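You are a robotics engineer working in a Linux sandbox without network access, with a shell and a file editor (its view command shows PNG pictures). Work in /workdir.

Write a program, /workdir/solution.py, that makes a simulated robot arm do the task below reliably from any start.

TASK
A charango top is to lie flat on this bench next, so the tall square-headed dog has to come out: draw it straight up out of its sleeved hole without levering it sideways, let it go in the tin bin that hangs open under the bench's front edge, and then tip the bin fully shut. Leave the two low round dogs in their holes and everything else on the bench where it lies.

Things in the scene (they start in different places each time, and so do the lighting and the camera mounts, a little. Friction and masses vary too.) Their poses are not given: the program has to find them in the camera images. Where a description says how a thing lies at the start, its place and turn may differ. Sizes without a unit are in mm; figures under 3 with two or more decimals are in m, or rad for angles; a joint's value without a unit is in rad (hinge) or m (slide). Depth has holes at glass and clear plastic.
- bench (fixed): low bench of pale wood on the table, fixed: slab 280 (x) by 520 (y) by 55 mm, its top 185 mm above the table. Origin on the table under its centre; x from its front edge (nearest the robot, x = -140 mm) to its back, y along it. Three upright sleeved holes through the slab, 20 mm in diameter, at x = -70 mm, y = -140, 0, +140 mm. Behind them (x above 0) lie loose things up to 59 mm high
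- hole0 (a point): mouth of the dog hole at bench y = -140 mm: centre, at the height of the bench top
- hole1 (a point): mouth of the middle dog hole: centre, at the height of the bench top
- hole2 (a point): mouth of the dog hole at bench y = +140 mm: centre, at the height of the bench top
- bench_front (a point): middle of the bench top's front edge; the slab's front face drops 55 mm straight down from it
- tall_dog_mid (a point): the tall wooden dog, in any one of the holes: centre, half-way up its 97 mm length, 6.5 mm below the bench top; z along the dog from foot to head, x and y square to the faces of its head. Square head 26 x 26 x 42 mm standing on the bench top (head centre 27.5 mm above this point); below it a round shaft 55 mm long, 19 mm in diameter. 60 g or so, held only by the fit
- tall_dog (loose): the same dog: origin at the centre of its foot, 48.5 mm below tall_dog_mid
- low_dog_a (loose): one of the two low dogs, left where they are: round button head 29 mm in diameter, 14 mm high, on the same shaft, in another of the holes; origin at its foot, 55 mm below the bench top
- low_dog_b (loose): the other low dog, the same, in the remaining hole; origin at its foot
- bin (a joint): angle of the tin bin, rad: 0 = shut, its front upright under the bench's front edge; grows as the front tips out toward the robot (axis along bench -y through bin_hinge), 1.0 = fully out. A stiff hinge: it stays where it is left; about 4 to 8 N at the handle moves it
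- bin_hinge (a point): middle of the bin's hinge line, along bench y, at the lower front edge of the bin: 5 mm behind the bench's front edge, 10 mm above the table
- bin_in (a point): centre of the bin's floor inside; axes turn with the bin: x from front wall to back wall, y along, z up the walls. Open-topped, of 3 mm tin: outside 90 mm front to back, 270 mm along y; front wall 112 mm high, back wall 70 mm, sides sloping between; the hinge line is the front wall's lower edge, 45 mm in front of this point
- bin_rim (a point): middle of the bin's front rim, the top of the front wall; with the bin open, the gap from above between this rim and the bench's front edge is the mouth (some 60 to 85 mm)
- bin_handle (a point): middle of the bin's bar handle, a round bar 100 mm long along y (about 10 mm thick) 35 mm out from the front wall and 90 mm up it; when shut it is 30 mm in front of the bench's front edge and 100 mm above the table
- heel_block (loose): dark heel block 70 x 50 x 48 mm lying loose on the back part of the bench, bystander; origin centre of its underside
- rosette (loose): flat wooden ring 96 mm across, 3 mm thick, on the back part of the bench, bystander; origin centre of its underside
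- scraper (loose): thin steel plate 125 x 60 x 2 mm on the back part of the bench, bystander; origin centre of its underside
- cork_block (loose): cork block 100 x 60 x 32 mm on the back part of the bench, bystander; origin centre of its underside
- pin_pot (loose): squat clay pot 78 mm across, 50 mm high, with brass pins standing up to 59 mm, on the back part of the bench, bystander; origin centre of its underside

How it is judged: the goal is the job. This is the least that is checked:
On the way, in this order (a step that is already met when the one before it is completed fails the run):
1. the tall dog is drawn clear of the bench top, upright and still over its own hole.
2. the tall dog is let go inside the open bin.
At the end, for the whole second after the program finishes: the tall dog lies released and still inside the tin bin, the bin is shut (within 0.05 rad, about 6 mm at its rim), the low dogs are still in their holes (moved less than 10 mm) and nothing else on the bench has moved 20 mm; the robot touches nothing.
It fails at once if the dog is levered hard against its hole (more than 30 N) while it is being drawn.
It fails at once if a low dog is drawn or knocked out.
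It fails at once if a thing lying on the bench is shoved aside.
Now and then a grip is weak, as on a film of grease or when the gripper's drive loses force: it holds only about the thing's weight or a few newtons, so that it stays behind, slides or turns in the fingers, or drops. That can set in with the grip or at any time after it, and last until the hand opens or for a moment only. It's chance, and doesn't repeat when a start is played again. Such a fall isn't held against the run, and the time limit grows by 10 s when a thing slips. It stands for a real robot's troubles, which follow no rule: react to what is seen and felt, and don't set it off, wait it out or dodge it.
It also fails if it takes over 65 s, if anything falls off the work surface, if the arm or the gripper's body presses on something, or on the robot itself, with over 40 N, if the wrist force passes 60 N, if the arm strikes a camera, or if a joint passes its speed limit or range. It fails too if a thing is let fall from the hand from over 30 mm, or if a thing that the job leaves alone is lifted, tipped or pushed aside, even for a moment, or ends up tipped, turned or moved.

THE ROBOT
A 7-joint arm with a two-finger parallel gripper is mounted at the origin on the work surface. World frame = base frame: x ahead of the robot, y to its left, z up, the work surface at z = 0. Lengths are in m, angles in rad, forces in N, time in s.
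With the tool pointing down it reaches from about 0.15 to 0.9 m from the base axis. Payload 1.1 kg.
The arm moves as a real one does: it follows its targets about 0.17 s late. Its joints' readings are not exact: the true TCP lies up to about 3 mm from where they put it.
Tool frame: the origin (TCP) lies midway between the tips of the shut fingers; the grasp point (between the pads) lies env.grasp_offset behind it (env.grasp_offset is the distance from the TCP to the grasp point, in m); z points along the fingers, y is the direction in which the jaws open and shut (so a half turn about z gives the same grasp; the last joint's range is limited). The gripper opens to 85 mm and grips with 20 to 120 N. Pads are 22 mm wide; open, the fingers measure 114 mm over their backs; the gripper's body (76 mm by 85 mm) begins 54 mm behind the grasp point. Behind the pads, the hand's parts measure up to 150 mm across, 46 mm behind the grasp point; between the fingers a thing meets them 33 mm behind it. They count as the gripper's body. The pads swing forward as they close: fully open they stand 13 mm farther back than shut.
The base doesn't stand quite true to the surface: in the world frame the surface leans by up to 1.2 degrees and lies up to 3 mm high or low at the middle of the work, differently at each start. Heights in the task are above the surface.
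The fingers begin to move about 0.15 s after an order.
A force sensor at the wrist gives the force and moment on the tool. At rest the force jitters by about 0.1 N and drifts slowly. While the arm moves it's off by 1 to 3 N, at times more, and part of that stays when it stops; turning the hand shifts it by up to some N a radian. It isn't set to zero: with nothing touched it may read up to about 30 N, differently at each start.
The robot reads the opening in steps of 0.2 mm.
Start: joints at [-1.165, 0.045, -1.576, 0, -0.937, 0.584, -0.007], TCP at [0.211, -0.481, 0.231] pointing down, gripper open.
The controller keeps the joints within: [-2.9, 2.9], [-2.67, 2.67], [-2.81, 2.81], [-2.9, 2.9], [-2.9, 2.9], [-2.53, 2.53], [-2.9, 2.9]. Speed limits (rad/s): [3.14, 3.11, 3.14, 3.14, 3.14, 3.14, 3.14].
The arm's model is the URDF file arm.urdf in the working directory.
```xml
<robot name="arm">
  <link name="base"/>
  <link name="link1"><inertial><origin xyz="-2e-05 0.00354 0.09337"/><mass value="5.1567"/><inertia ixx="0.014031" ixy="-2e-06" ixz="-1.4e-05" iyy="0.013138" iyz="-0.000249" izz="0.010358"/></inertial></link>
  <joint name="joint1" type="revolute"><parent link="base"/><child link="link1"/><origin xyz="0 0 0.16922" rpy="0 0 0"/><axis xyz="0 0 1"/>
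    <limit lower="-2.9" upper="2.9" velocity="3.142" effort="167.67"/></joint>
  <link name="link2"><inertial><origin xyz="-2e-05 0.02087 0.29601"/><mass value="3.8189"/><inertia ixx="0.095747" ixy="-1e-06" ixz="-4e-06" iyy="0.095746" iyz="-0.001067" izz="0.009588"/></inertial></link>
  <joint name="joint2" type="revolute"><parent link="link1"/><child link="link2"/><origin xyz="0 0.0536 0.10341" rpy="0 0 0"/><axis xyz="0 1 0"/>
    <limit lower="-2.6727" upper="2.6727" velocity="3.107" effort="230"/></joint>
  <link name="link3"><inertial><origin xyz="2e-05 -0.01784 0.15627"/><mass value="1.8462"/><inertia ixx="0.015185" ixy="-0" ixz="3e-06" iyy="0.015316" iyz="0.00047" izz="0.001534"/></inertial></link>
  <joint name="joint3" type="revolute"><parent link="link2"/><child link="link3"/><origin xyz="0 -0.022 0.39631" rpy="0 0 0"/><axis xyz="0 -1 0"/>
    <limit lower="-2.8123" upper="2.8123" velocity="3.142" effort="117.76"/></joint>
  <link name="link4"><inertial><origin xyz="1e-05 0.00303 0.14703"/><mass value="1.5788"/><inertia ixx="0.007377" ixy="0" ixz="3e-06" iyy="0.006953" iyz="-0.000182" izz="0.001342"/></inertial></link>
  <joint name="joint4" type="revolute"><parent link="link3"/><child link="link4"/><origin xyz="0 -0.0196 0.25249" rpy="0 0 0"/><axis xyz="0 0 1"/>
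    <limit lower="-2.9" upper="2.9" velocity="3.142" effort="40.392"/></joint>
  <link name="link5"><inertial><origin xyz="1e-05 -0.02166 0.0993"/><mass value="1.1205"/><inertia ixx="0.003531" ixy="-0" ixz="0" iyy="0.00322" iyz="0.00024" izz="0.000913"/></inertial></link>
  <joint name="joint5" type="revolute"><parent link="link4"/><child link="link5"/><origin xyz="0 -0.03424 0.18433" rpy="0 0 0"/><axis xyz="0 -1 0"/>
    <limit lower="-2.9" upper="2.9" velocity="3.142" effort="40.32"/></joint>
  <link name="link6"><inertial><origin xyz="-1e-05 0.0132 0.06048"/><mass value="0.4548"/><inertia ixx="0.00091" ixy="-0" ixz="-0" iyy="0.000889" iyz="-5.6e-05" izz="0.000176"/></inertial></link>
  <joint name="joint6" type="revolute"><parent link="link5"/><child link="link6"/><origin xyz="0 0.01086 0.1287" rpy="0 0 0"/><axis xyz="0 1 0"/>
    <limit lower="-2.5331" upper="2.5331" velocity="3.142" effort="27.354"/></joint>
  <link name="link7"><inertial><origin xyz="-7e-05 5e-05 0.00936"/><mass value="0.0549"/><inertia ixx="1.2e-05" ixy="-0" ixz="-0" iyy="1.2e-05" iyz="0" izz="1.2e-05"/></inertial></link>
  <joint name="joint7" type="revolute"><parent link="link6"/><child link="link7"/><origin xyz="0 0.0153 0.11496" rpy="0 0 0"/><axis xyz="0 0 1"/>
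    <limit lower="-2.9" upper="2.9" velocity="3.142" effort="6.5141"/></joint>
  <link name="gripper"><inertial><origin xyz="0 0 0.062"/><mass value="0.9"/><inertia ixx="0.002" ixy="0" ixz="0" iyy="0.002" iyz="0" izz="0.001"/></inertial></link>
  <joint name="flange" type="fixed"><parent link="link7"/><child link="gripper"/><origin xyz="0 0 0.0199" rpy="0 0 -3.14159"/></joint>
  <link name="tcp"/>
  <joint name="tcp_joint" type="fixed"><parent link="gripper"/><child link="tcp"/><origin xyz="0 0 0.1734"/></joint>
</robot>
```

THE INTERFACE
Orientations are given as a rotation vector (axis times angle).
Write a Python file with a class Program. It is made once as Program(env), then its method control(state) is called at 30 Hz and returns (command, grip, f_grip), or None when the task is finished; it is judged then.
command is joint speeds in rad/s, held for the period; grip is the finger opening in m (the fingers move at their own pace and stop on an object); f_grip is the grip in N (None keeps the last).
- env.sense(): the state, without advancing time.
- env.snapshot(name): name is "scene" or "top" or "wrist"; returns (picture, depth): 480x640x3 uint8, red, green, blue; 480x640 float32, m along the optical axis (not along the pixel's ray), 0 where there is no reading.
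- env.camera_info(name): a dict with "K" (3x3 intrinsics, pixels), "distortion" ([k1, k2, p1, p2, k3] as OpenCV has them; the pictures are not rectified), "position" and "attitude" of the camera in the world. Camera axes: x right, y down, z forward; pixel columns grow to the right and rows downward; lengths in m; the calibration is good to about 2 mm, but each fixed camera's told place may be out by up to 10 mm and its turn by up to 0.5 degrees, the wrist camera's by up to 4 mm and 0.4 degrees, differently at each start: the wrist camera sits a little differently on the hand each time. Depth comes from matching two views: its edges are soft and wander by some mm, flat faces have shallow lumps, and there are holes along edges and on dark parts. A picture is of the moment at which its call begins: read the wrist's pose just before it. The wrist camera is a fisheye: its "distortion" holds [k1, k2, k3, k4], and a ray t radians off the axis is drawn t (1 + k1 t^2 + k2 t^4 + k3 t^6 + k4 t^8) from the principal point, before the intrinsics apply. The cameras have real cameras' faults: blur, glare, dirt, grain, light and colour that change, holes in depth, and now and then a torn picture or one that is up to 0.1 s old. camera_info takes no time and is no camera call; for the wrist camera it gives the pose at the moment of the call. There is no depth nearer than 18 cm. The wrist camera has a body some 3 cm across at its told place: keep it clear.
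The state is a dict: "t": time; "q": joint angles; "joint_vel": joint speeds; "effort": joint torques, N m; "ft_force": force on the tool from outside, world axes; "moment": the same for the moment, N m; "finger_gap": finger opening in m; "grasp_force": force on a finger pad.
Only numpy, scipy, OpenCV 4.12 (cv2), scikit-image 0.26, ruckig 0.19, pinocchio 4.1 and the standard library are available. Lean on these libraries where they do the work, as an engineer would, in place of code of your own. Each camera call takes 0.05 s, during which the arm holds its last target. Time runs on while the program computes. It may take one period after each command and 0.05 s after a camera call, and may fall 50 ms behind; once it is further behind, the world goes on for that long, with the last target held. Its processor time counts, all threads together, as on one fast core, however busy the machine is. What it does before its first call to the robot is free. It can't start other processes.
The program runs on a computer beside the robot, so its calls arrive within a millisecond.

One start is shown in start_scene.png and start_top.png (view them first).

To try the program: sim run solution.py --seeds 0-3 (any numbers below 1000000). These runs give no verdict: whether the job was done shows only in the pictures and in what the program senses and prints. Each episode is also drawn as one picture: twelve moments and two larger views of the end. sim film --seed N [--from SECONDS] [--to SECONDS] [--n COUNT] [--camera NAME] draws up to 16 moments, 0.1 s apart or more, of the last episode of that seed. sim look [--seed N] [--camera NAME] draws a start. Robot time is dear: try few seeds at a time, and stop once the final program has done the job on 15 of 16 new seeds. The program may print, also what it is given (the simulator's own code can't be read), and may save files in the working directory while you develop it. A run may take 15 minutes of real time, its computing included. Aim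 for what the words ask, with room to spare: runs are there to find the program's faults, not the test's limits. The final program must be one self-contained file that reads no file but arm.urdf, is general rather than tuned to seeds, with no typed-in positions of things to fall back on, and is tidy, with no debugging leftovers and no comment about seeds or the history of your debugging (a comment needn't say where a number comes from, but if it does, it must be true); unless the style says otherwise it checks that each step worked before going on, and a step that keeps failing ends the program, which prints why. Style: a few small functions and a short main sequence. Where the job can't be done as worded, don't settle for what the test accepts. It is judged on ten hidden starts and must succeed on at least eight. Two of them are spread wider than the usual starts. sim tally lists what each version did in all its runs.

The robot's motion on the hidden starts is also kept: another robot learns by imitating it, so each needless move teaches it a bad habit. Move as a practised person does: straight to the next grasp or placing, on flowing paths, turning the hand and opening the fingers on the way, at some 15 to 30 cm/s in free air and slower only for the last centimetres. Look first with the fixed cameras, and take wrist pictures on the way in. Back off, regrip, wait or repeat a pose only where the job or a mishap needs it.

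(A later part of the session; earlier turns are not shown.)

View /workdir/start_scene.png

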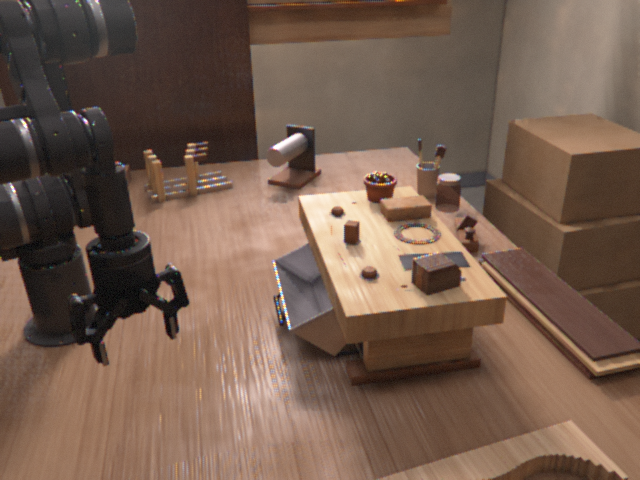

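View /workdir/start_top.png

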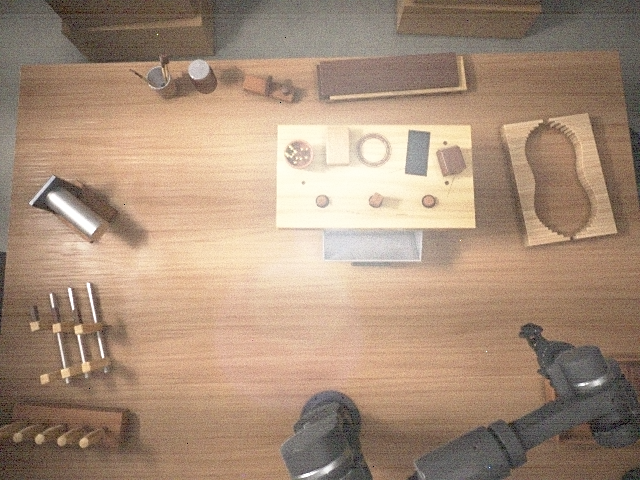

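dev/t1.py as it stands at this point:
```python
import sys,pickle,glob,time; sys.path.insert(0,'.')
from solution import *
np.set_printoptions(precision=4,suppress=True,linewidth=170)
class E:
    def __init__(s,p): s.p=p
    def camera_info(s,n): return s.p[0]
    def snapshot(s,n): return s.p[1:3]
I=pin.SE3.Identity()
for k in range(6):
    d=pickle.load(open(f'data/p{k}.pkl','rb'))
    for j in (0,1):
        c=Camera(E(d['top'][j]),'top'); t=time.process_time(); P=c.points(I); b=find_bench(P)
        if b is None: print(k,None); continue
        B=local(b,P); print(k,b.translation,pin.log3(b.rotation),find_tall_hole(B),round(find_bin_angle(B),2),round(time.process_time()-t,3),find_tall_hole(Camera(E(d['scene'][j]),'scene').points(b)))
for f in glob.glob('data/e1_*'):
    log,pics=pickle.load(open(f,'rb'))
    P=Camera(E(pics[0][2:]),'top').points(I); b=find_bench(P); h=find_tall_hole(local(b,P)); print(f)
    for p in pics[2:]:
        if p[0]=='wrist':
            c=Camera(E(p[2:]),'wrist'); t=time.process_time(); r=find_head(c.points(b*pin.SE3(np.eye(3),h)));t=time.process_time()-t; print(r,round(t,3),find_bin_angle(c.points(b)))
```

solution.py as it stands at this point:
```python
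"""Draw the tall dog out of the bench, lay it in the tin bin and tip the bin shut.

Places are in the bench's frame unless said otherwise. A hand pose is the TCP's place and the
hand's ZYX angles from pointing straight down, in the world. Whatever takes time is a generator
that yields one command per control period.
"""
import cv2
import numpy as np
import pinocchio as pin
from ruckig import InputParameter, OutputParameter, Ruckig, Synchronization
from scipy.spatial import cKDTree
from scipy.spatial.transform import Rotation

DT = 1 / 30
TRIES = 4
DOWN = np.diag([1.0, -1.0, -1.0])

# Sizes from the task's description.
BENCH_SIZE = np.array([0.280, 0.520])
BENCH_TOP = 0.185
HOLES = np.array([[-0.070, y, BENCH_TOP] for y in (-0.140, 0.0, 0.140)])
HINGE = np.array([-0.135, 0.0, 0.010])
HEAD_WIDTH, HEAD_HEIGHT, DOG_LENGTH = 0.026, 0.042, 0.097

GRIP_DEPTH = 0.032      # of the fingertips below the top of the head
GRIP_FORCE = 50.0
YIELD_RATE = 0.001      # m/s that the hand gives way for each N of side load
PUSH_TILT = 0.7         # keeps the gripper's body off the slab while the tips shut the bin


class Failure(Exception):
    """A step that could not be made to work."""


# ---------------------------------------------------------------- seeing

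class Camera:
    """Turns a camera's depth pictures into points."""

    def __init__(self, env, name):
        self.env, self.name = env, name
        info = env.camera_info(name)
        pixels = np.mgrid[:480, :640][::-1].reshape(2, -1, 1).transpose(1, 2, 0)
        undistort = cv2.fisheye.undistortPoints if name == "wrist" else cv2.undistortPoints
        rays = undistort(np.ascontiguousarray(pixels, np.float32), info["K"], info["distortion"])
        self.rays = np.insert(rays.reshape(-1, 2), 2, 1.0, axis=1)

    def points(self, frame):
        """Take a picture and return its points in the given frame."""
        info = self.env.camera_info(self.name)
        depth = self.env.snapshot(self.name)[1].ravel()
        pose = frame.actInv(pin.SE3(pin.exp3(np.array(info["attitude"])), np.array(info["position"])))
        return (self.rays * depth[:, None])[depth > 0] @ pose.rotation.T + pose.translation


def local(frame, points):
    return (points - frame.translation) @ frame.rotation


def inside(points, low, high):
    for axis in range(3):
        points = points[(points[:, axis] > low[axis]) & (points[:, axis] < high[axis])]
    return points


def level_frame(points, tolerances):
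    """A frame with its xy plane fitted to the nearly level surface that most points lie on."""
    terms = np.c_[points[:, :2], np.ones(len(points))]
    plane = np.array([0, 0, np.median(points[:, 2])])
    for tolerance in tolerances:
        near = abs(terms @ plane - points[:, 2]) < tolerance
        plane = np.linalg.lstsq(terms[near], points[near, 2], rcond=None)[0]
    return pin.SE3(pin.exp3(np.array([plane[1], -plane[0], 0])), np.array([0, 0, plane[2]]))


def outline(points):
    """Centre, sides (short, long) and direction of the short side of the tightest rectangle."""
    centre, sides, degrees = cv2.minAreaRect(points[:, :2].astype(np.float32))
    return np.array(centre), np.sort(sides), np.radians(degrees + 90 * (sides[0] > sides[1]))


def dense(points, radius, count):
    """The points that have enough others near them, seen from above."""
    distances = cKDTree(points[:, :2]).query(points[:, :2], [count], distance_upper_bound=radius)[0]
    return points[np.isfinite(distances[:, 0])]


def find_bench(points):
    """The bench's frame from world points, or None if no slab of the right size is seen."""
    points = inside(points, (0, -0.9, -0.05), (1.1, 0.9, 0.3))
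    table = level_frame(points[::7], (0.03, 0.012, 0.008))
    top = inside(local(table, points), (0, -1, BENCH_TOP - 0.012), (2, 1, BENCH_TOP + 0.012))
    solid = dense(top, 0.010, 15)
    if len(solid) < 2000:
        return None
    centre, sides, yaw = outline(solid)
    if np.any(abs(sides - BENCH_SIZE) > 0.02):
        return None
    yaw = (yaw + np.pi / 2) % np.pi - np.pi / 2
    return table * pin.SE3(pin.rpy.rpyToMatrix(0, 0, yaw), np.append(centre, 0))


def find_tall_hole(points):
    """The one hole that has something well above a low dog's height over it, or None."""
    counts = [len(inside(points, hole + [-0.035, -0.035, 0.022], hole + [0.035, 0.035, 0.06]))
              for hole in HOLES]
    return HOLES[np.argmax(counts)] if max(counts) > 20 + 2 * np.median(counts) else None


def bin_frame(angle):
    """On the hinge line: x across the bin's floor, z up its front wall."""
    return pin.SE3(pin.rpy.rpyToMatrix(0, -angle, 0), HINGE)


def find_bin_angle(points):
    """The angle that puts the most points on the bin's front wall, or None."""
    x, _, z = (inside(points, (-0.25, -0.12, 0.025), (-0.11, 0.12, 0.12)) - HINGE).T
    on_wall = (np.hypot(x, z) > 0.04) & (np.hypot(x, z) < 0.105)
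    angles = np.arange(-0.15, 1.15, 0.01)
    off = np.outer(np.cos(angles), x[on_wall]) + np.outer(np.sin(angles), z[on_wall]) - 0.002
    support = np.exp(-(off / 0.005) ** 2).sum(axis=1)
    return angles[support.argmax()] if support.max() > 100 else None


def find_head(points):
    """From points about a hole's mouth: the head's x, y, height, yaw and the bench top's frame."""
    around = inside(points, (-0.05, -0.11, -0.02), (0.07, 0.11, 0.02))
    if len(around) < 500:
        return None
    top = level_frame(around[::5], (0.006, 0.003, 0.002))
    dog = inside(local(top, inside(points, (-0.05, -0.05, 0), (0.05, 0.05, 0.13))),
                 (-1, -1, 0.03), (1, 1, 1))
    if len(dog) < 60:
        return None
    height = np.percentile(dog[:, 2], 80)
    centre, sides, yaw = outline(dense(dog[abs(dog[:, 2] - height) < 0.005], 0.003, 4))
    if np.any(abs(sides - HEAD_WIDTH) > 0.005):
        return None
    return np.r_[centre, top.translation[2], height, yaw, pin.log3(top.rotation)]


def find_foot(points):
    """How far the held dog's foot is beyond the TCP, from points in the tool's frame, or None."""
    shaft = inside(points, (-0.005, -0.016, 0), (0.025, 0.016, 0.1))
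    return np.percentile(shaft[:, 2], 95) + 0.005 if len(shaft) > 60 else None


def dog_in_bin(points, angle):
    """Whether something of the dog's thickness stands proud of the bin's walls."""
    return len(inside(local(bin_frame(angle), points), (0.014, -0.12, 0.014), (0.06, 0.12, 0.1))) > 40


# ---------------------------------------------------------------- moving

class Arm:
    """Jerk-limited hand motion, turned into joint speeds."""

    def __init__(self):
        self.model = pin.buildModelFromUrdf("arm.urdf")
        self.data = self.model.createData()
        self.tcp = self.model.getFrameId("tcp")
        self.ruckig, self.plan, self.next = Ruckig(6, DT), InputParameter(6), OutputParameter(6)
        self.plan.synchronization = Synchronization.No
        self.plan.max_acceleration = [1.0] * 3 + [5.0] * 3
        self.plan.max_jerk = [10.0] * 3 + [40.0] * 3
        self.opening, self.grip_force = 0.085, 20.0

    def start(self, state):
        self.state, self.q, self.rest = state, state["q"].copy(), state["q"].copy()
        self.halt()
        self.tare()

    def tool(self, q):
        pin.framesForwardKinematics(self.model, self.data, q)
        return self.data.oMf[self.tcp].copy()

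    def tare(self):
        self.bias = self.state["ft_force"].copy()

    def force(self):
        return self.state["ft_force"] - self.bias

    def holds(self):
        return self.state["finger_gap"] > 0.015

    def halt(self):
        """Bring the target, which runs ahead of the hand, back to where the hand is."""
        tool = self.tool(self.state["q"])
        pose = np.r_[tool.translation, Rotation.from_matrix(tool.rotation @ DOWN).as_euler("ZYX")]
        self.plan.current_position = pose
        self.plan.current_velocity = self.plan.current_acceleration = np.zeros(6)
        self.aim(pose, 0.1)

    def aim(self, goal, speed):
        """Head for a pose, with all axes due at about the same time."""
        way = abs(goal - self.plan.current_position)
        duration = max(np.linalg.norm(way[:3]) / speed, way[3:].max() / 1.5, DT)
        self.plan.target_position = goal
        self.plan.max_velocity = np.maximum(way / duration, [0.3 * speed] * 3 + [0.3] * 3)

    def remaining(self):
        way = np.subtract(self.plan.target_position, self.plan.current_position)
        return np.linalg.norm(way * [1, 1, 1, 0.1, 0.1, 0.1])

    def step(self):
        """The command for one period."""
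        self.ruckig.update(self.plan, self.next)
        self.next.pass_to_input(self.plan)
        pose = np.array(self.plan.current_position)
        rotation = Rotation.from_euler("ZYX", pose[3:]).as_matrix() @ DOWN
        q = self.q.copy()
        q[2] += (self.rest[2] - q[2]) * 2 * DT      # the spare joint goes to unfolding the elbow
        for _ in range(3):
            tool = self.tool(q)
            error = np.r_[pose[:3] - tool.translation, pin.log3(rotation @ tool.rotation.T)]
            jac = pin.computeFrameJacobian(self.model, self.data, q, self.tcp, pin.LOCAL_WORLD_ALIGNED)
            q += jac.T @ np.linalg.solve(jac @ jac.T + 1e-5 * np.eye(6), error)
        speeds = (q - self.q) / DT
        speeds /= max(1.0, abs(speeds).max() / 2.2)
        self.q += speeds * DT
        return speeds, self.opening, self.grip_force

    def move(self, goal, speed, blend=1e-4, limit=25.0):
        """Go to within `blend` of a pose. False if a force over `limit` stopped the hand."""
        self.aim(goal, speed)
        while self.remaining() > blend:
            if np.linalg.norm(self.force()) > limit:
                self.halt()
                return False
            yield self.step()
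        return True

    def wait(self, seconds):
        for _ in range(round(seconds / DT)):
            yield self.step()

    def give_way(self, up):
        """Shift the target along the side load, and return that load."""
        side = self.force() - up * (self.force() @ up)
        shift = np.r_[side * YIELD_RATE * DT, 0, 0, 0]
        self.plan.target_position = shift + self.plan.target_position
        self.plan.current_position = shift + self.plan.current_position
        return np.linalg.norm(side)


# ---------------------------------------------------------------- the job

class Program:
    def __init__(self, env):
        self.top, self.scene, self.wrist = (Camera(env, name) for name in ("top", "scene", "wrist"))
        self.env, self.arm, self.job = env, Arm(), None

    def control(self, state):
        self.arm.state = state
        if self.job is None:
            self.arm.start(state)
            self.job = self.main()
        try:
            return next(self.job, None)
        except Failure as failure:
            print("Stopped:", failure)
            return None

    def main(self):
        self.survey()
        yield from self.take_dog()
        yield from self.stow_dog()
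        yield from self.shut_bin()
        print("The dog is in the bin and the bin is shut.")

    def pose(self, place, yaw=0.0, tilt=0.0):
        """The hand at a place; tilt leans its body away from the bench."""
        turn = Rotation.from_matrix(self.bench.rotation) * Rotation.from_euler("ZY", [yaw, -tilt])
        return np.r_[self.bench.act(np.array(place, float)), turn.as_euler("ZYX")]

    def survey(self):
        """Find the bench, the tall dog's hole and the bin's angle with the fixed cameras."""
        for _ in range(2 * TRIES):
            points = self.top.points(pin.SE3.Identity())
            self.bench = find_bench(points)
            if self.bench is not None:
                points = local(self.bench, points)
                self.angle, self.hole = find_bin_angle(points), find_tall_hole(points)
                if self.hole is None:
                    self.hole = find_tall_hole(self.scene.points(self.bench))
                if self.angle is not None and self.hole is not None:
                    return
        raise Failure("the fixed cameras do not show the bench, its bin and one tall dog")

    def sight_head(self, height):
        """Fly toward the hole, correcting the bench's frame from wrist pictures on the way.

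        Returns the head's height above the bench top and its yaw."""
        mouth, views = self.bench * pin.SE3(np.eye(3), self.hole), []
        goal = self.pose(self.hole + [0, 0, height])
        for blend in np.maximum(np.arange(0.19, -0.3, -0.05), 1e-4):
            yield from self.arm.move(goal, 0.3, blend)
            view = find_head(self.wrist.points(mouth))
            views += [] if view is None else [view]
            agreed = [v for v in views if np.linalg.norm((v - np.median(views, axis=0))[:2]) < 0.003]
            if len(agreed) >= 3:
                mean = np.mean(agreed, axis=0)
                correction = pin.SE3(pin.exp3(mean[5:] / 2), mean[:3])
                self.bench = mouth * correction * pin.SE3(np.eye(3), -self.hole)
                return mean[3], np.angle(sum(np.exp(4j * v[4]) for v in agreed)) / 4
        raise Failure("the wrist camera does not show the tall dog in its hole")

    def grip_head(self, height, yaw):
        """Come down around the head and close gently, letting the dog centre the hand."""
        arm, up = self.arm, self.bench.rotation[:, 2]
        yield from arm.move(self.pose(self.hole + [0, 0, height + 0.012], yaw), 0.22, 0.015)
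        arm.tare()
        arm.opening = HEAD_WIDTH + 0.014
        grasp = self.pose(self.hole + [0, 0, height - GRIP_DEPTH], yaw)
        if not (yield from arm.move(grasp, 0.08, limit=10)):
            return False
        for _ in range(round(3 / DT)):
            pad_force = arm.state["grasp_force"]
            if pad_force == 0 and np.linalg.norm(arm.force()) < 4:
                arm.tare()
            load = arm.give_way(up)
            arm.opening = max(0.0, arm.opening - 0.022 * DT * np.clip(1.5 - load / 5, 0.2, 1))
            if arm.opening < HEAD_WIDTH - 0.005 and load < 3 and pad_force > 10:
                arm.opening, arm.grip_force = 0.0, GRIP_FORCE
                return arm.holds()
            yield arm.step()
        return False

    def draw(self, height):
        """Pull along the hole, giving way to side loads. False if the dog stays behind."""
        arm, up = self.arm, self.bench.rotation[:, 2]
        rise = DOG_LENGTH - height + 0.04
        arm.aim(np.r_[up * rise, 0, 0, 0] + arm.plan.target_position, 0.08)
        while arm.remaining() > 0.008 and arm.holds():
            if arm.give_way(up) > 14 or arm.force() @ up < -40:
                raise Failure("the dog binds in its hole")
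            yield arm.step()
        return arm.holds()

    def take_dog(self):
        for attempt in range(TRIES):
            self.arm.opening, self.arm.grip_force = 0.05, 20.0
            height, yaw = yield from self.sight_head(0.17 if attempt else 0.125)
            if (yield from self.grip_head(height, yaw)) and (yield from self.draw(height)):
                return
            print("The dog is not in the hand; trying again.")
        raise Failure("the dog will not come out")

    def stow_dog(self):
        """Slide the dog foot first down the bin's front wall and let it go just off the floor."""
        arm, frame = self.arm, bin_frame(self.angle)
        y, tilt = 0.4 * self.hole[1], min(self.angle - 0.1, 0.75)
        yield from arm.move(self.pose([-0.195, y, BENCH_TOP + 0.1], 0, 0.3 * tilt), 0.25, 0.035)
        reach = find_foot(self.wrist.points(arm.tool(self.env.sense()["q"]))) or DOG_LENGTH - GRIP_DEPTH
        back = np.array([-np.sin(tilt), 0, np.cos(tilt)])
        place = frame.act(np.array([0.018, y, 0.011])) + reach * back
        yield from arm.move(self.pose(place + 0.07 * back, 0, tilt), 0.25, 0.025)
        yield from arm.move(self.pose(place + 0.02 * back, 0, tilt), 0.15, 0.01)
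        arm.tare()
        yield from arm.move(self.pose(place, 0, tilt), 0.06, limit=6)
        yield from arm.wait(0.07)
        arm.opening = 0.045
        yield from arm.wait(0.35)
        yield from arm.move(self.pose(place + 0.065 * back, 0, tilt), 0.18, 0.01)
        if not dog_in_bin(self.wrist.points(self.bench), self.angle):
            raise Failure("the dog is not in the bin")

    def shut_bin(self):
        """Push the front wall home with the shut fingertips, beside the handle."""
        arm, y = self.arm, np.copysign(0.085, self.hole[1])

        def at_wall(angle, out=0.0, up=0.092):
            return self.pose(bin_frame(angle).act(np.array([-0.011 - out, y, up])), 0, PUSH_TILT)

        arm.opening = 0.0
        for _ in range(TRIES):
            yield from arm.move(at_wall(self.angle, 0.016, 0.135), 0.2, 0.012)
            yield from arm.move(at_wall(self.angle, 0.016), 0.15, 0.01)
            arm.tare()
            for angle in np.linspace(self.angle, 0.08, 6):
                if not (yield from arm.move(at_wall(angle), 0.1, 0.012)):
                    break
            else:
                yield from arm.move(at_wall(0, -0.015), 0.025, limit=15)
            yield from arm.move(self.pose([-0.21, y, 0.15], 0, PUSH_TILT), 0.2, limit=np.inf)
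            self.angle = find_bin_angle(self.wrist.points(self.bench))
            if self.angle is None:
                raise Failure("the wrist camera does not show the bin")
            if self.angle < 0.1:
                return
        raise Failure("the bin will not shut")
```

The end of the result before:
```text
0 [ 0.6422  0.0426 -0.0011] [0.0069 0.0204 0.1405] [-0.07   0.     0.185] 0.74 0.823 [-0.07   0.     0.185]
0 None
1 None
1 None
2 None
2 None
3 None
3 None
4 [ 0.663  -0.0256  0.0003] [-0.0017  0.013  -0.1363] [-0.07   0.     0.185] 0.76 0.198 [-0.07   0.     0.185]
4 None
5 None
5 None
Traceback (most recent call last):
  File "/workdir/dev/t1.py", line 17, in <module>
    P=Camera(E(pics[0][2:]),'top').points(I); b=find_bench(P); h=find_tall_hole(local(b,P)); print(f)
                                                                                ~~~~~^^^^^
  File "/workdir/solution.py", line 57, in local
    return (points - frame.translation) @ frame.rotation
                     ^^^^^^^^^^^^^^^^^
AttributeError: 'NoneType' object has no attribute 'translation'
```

```bash
cd /workdir; python - <<'E'
s=open('solution.py').read()
s=s.replace('''    solid = dense(top, 0.010, 15)
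    if len(solid) < 2000:
        return None
    centre, sides, yaw = outline(solid)
''','''    if len(top) < 2000:
        return None
    near = np.linalg.norm(top - np.median(top, axis=0), axis=1) < 0.38
    centre, sides, yaw = outline(dense(top[near], 0.010, 12))
''')
open('solution.py','w').write(s)
E
OMP_NUM_THREADS=1 python dev/t1.py
```

```text
0 [ 0.6431  0.0419 -0.0011] [0.0069 0.0204 0.1374] [-0.07   0.     0.185] 0.75 0.303 [-0.07   0.     0.185]
0 [ 0.6433  0.0409 -0.001 ] [0.0068 0.0197 0.1356] [-0.07   0.     0.185] 0.76 0.229 [-0.07   0.     0.185]
1 [ 0.7188 -0.0167 -0.0001] [ 0.0001 -0.018   0.0272] [-0.07   0.14   0.185] 0.82 0.307 [-0.07   0.14   0.185]
1 [ 0.7195 -0.018   0.    ] [-0.0002 -0.0177  0.0358] [-0.07   0.14   0.185] 0.8 0.221 [-0.07   0.14   0.185]
2 [ 0.6779 -0.0058  0.0063] [ 0.0158 -0.0051 -0.1237] [-0.07  -0.14   0.185] 0.78 0.21 [-0.07  -0.14   0.185]
2 [ 0.6784 -0.006   0.0064] [ 0.0156 -0.005  -0.1267] [-0.07  -0.14   0.185] 0.78 0.177 [-0.07  -0.14   0.185]
3 [0.7057 0.062  0.0023] [ 0.0129  0.0023 -0.1501] [-0.07  -0.14   0.185] 0.87 0.126 [-0.07  -0.14   0.185]
3 [0.7054 0.0623 0.0022] [ 0.0128  0.0025 -0.1507] [-0.07  -0.14   0.185] 0.86 0.201 [-0.07  -0.14   0.185]
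4 [ 0.6637 -0.026   0.0003] [-0.0017  0.013  -0.1355] [-0.07   0.     0.185] 0.76 0.14 [-0.07   0.     0.185]
4 [ 0.6651 -0.0259  0.0003] [-0.0018  0.0128 -0.1424] [-0.07   0.     0.185] 0.77 0.221 [-0.07   0.     0.185]
5 [0.6589 0.1276 0.0012] [ 0.018   0.0019 -0.0655] [-0.07  -0.14   0.185] 0.7 0.13 [-0.07  -0.14   0.185]
5 [0.6603 0.1278 0.0013] [ 0.0179  0.0025 -0.0607] [-0.07  -0.14   0.185] 0.69 0.141 [-0.07  -0.14   0.185]
data/e1_10162.pkl
[-0.0093 -0.0008  0.0027  0.0421  0.2549  0.0073 -0.0026 -0.    ] 0.016 0.9000000000000009
[-0.0093 -0.0006  0.0016  0.0424  1.8378  0.0083 -0.0029  0.    ] 0.018 0.9100000000000009
[-0.0083 -0.0009  0.001   0.0425  0.2541  0.0083 -0.0009  0.    ] 0.015 0.9100000000000009
[-0.0086 -0.0007  0.0006  0.0426  0.2409  0.0076  0.0002 -0.    ] 0.013 0.9100000000000009
[-0.0085 -0.0008  0.      0.0425  0.3277  0.0078  0.0011 -0.    ] 0.015 None
[-0.0081 -0.0004  0.      0.0425  1.86    0.0078  0.0007  0.    ] 0.015 None
[-0.009  -0.0011  0.0002  0.0424  1.8454  0.0078  0.0003 -0.    ] 0.019 None
data/e1_476.pkl
[ 0.0009  0.007   0.0027  0.0421  2.7384  0.0143 -0.0022 -0.    ] 0.019 0.8200000000000008
[ 0.0008  0.0082  0.0019  0.0422  2.6995  0.0131  0.0003 -0.    ] 0.023 0.8300000000000008
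[ 0.0007  0.0089  0.0015  0.0423  2.7397  0.0131 -0.0001 -0.    ] 0.025 0.8300000000000008
[ 0.0008  0.0095  0.0013  0.0423  1.1524  0.0128  0.0013 -0.    ] 0.022 0.8300000000000008
[0.0013 0.01   0.0011 0.0423 1.1489 0.0119 0.0027 0.    ] 0.024 None
[0.0016 0.0101 0.0012 0.0424 1.1703 0.012  0.003  0.    ] 0.025 None
[ 0.0014  0.0092  0.0011  0.0422  2.7205  0.0125  0.0015 -0.    ] 0.021 None
data/e1_2608.pkl
[ 0.0033 -0.0115  0.0011  0.042   3.0633 -0.001  -0.0034 -0.    ] 0.02 0.6700000000000007
[ 0.0061 -0.0102  0.0005  0.0421  3.016  -0.0002 -0.0017 -0.    ] 0.024 0.6800000000000007
[ 0.0065 -0.0093  0.0002  0.0423  3.0851 -0.001  -0.0003 -0.    ] 0.027 0.6900000000000007
[ 0.0061 -0.0096  0.0001  0.0422  3.0297 -0.0018 -0.0006  0.    ] 0.025 0.7000000000000007
[ 0.0064 -0.0085 -0.0001  0.0423  1.4488 -0.0013 -0.0008 -0.    ] 0.024 0.7000000000000007
[ 0.0063 -0.0086 -0.0001  0.0423  3.0229 -0.0016 -0.0008  0.    ] 0.022 0.7000000000000007
[ 0.0058 -0.0092 -0.0003  0.042   1.4808 -0.0014 -0.0002 -0.    ] 0.018 None
data/e1_8747.pkl
[-0.0113 -0.0026 -0.0076  0.0421  2.4922 -0.0003  0.0035  0.    ] 0.018 0.940000000000001
[-0.011  -0.0011 -0.0077  0.0423  2.675  -0.0004  0.0042 -0.    ] 0.019 0.940000000000001
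[-0.0106 -0.0011 -0.0077  0.0422  1.0234 -0.0013  0.0033  0.    ] 0.018 0.9300000000000009
[-0.0104 -0.0005 -0.0077  0.0423  1.0486 -0.0011  0.0038 -0.    ] 0.018 0.9200000000000009
[-0.0097 -0.0004 -0.0076  0.0422  1.0455 -0.0014  0.0046 -0.    ] 0.019 None
[-0.0099 -0.0004 -0.0076  0.0422  1.0433 -0.0016  0.0044 -0.    ] 0.02 None
[-0.0099 -0.001  -0.0077  0.0422  2.6692 -0.0019  0.0052 -0.    ] 0.018 None
```

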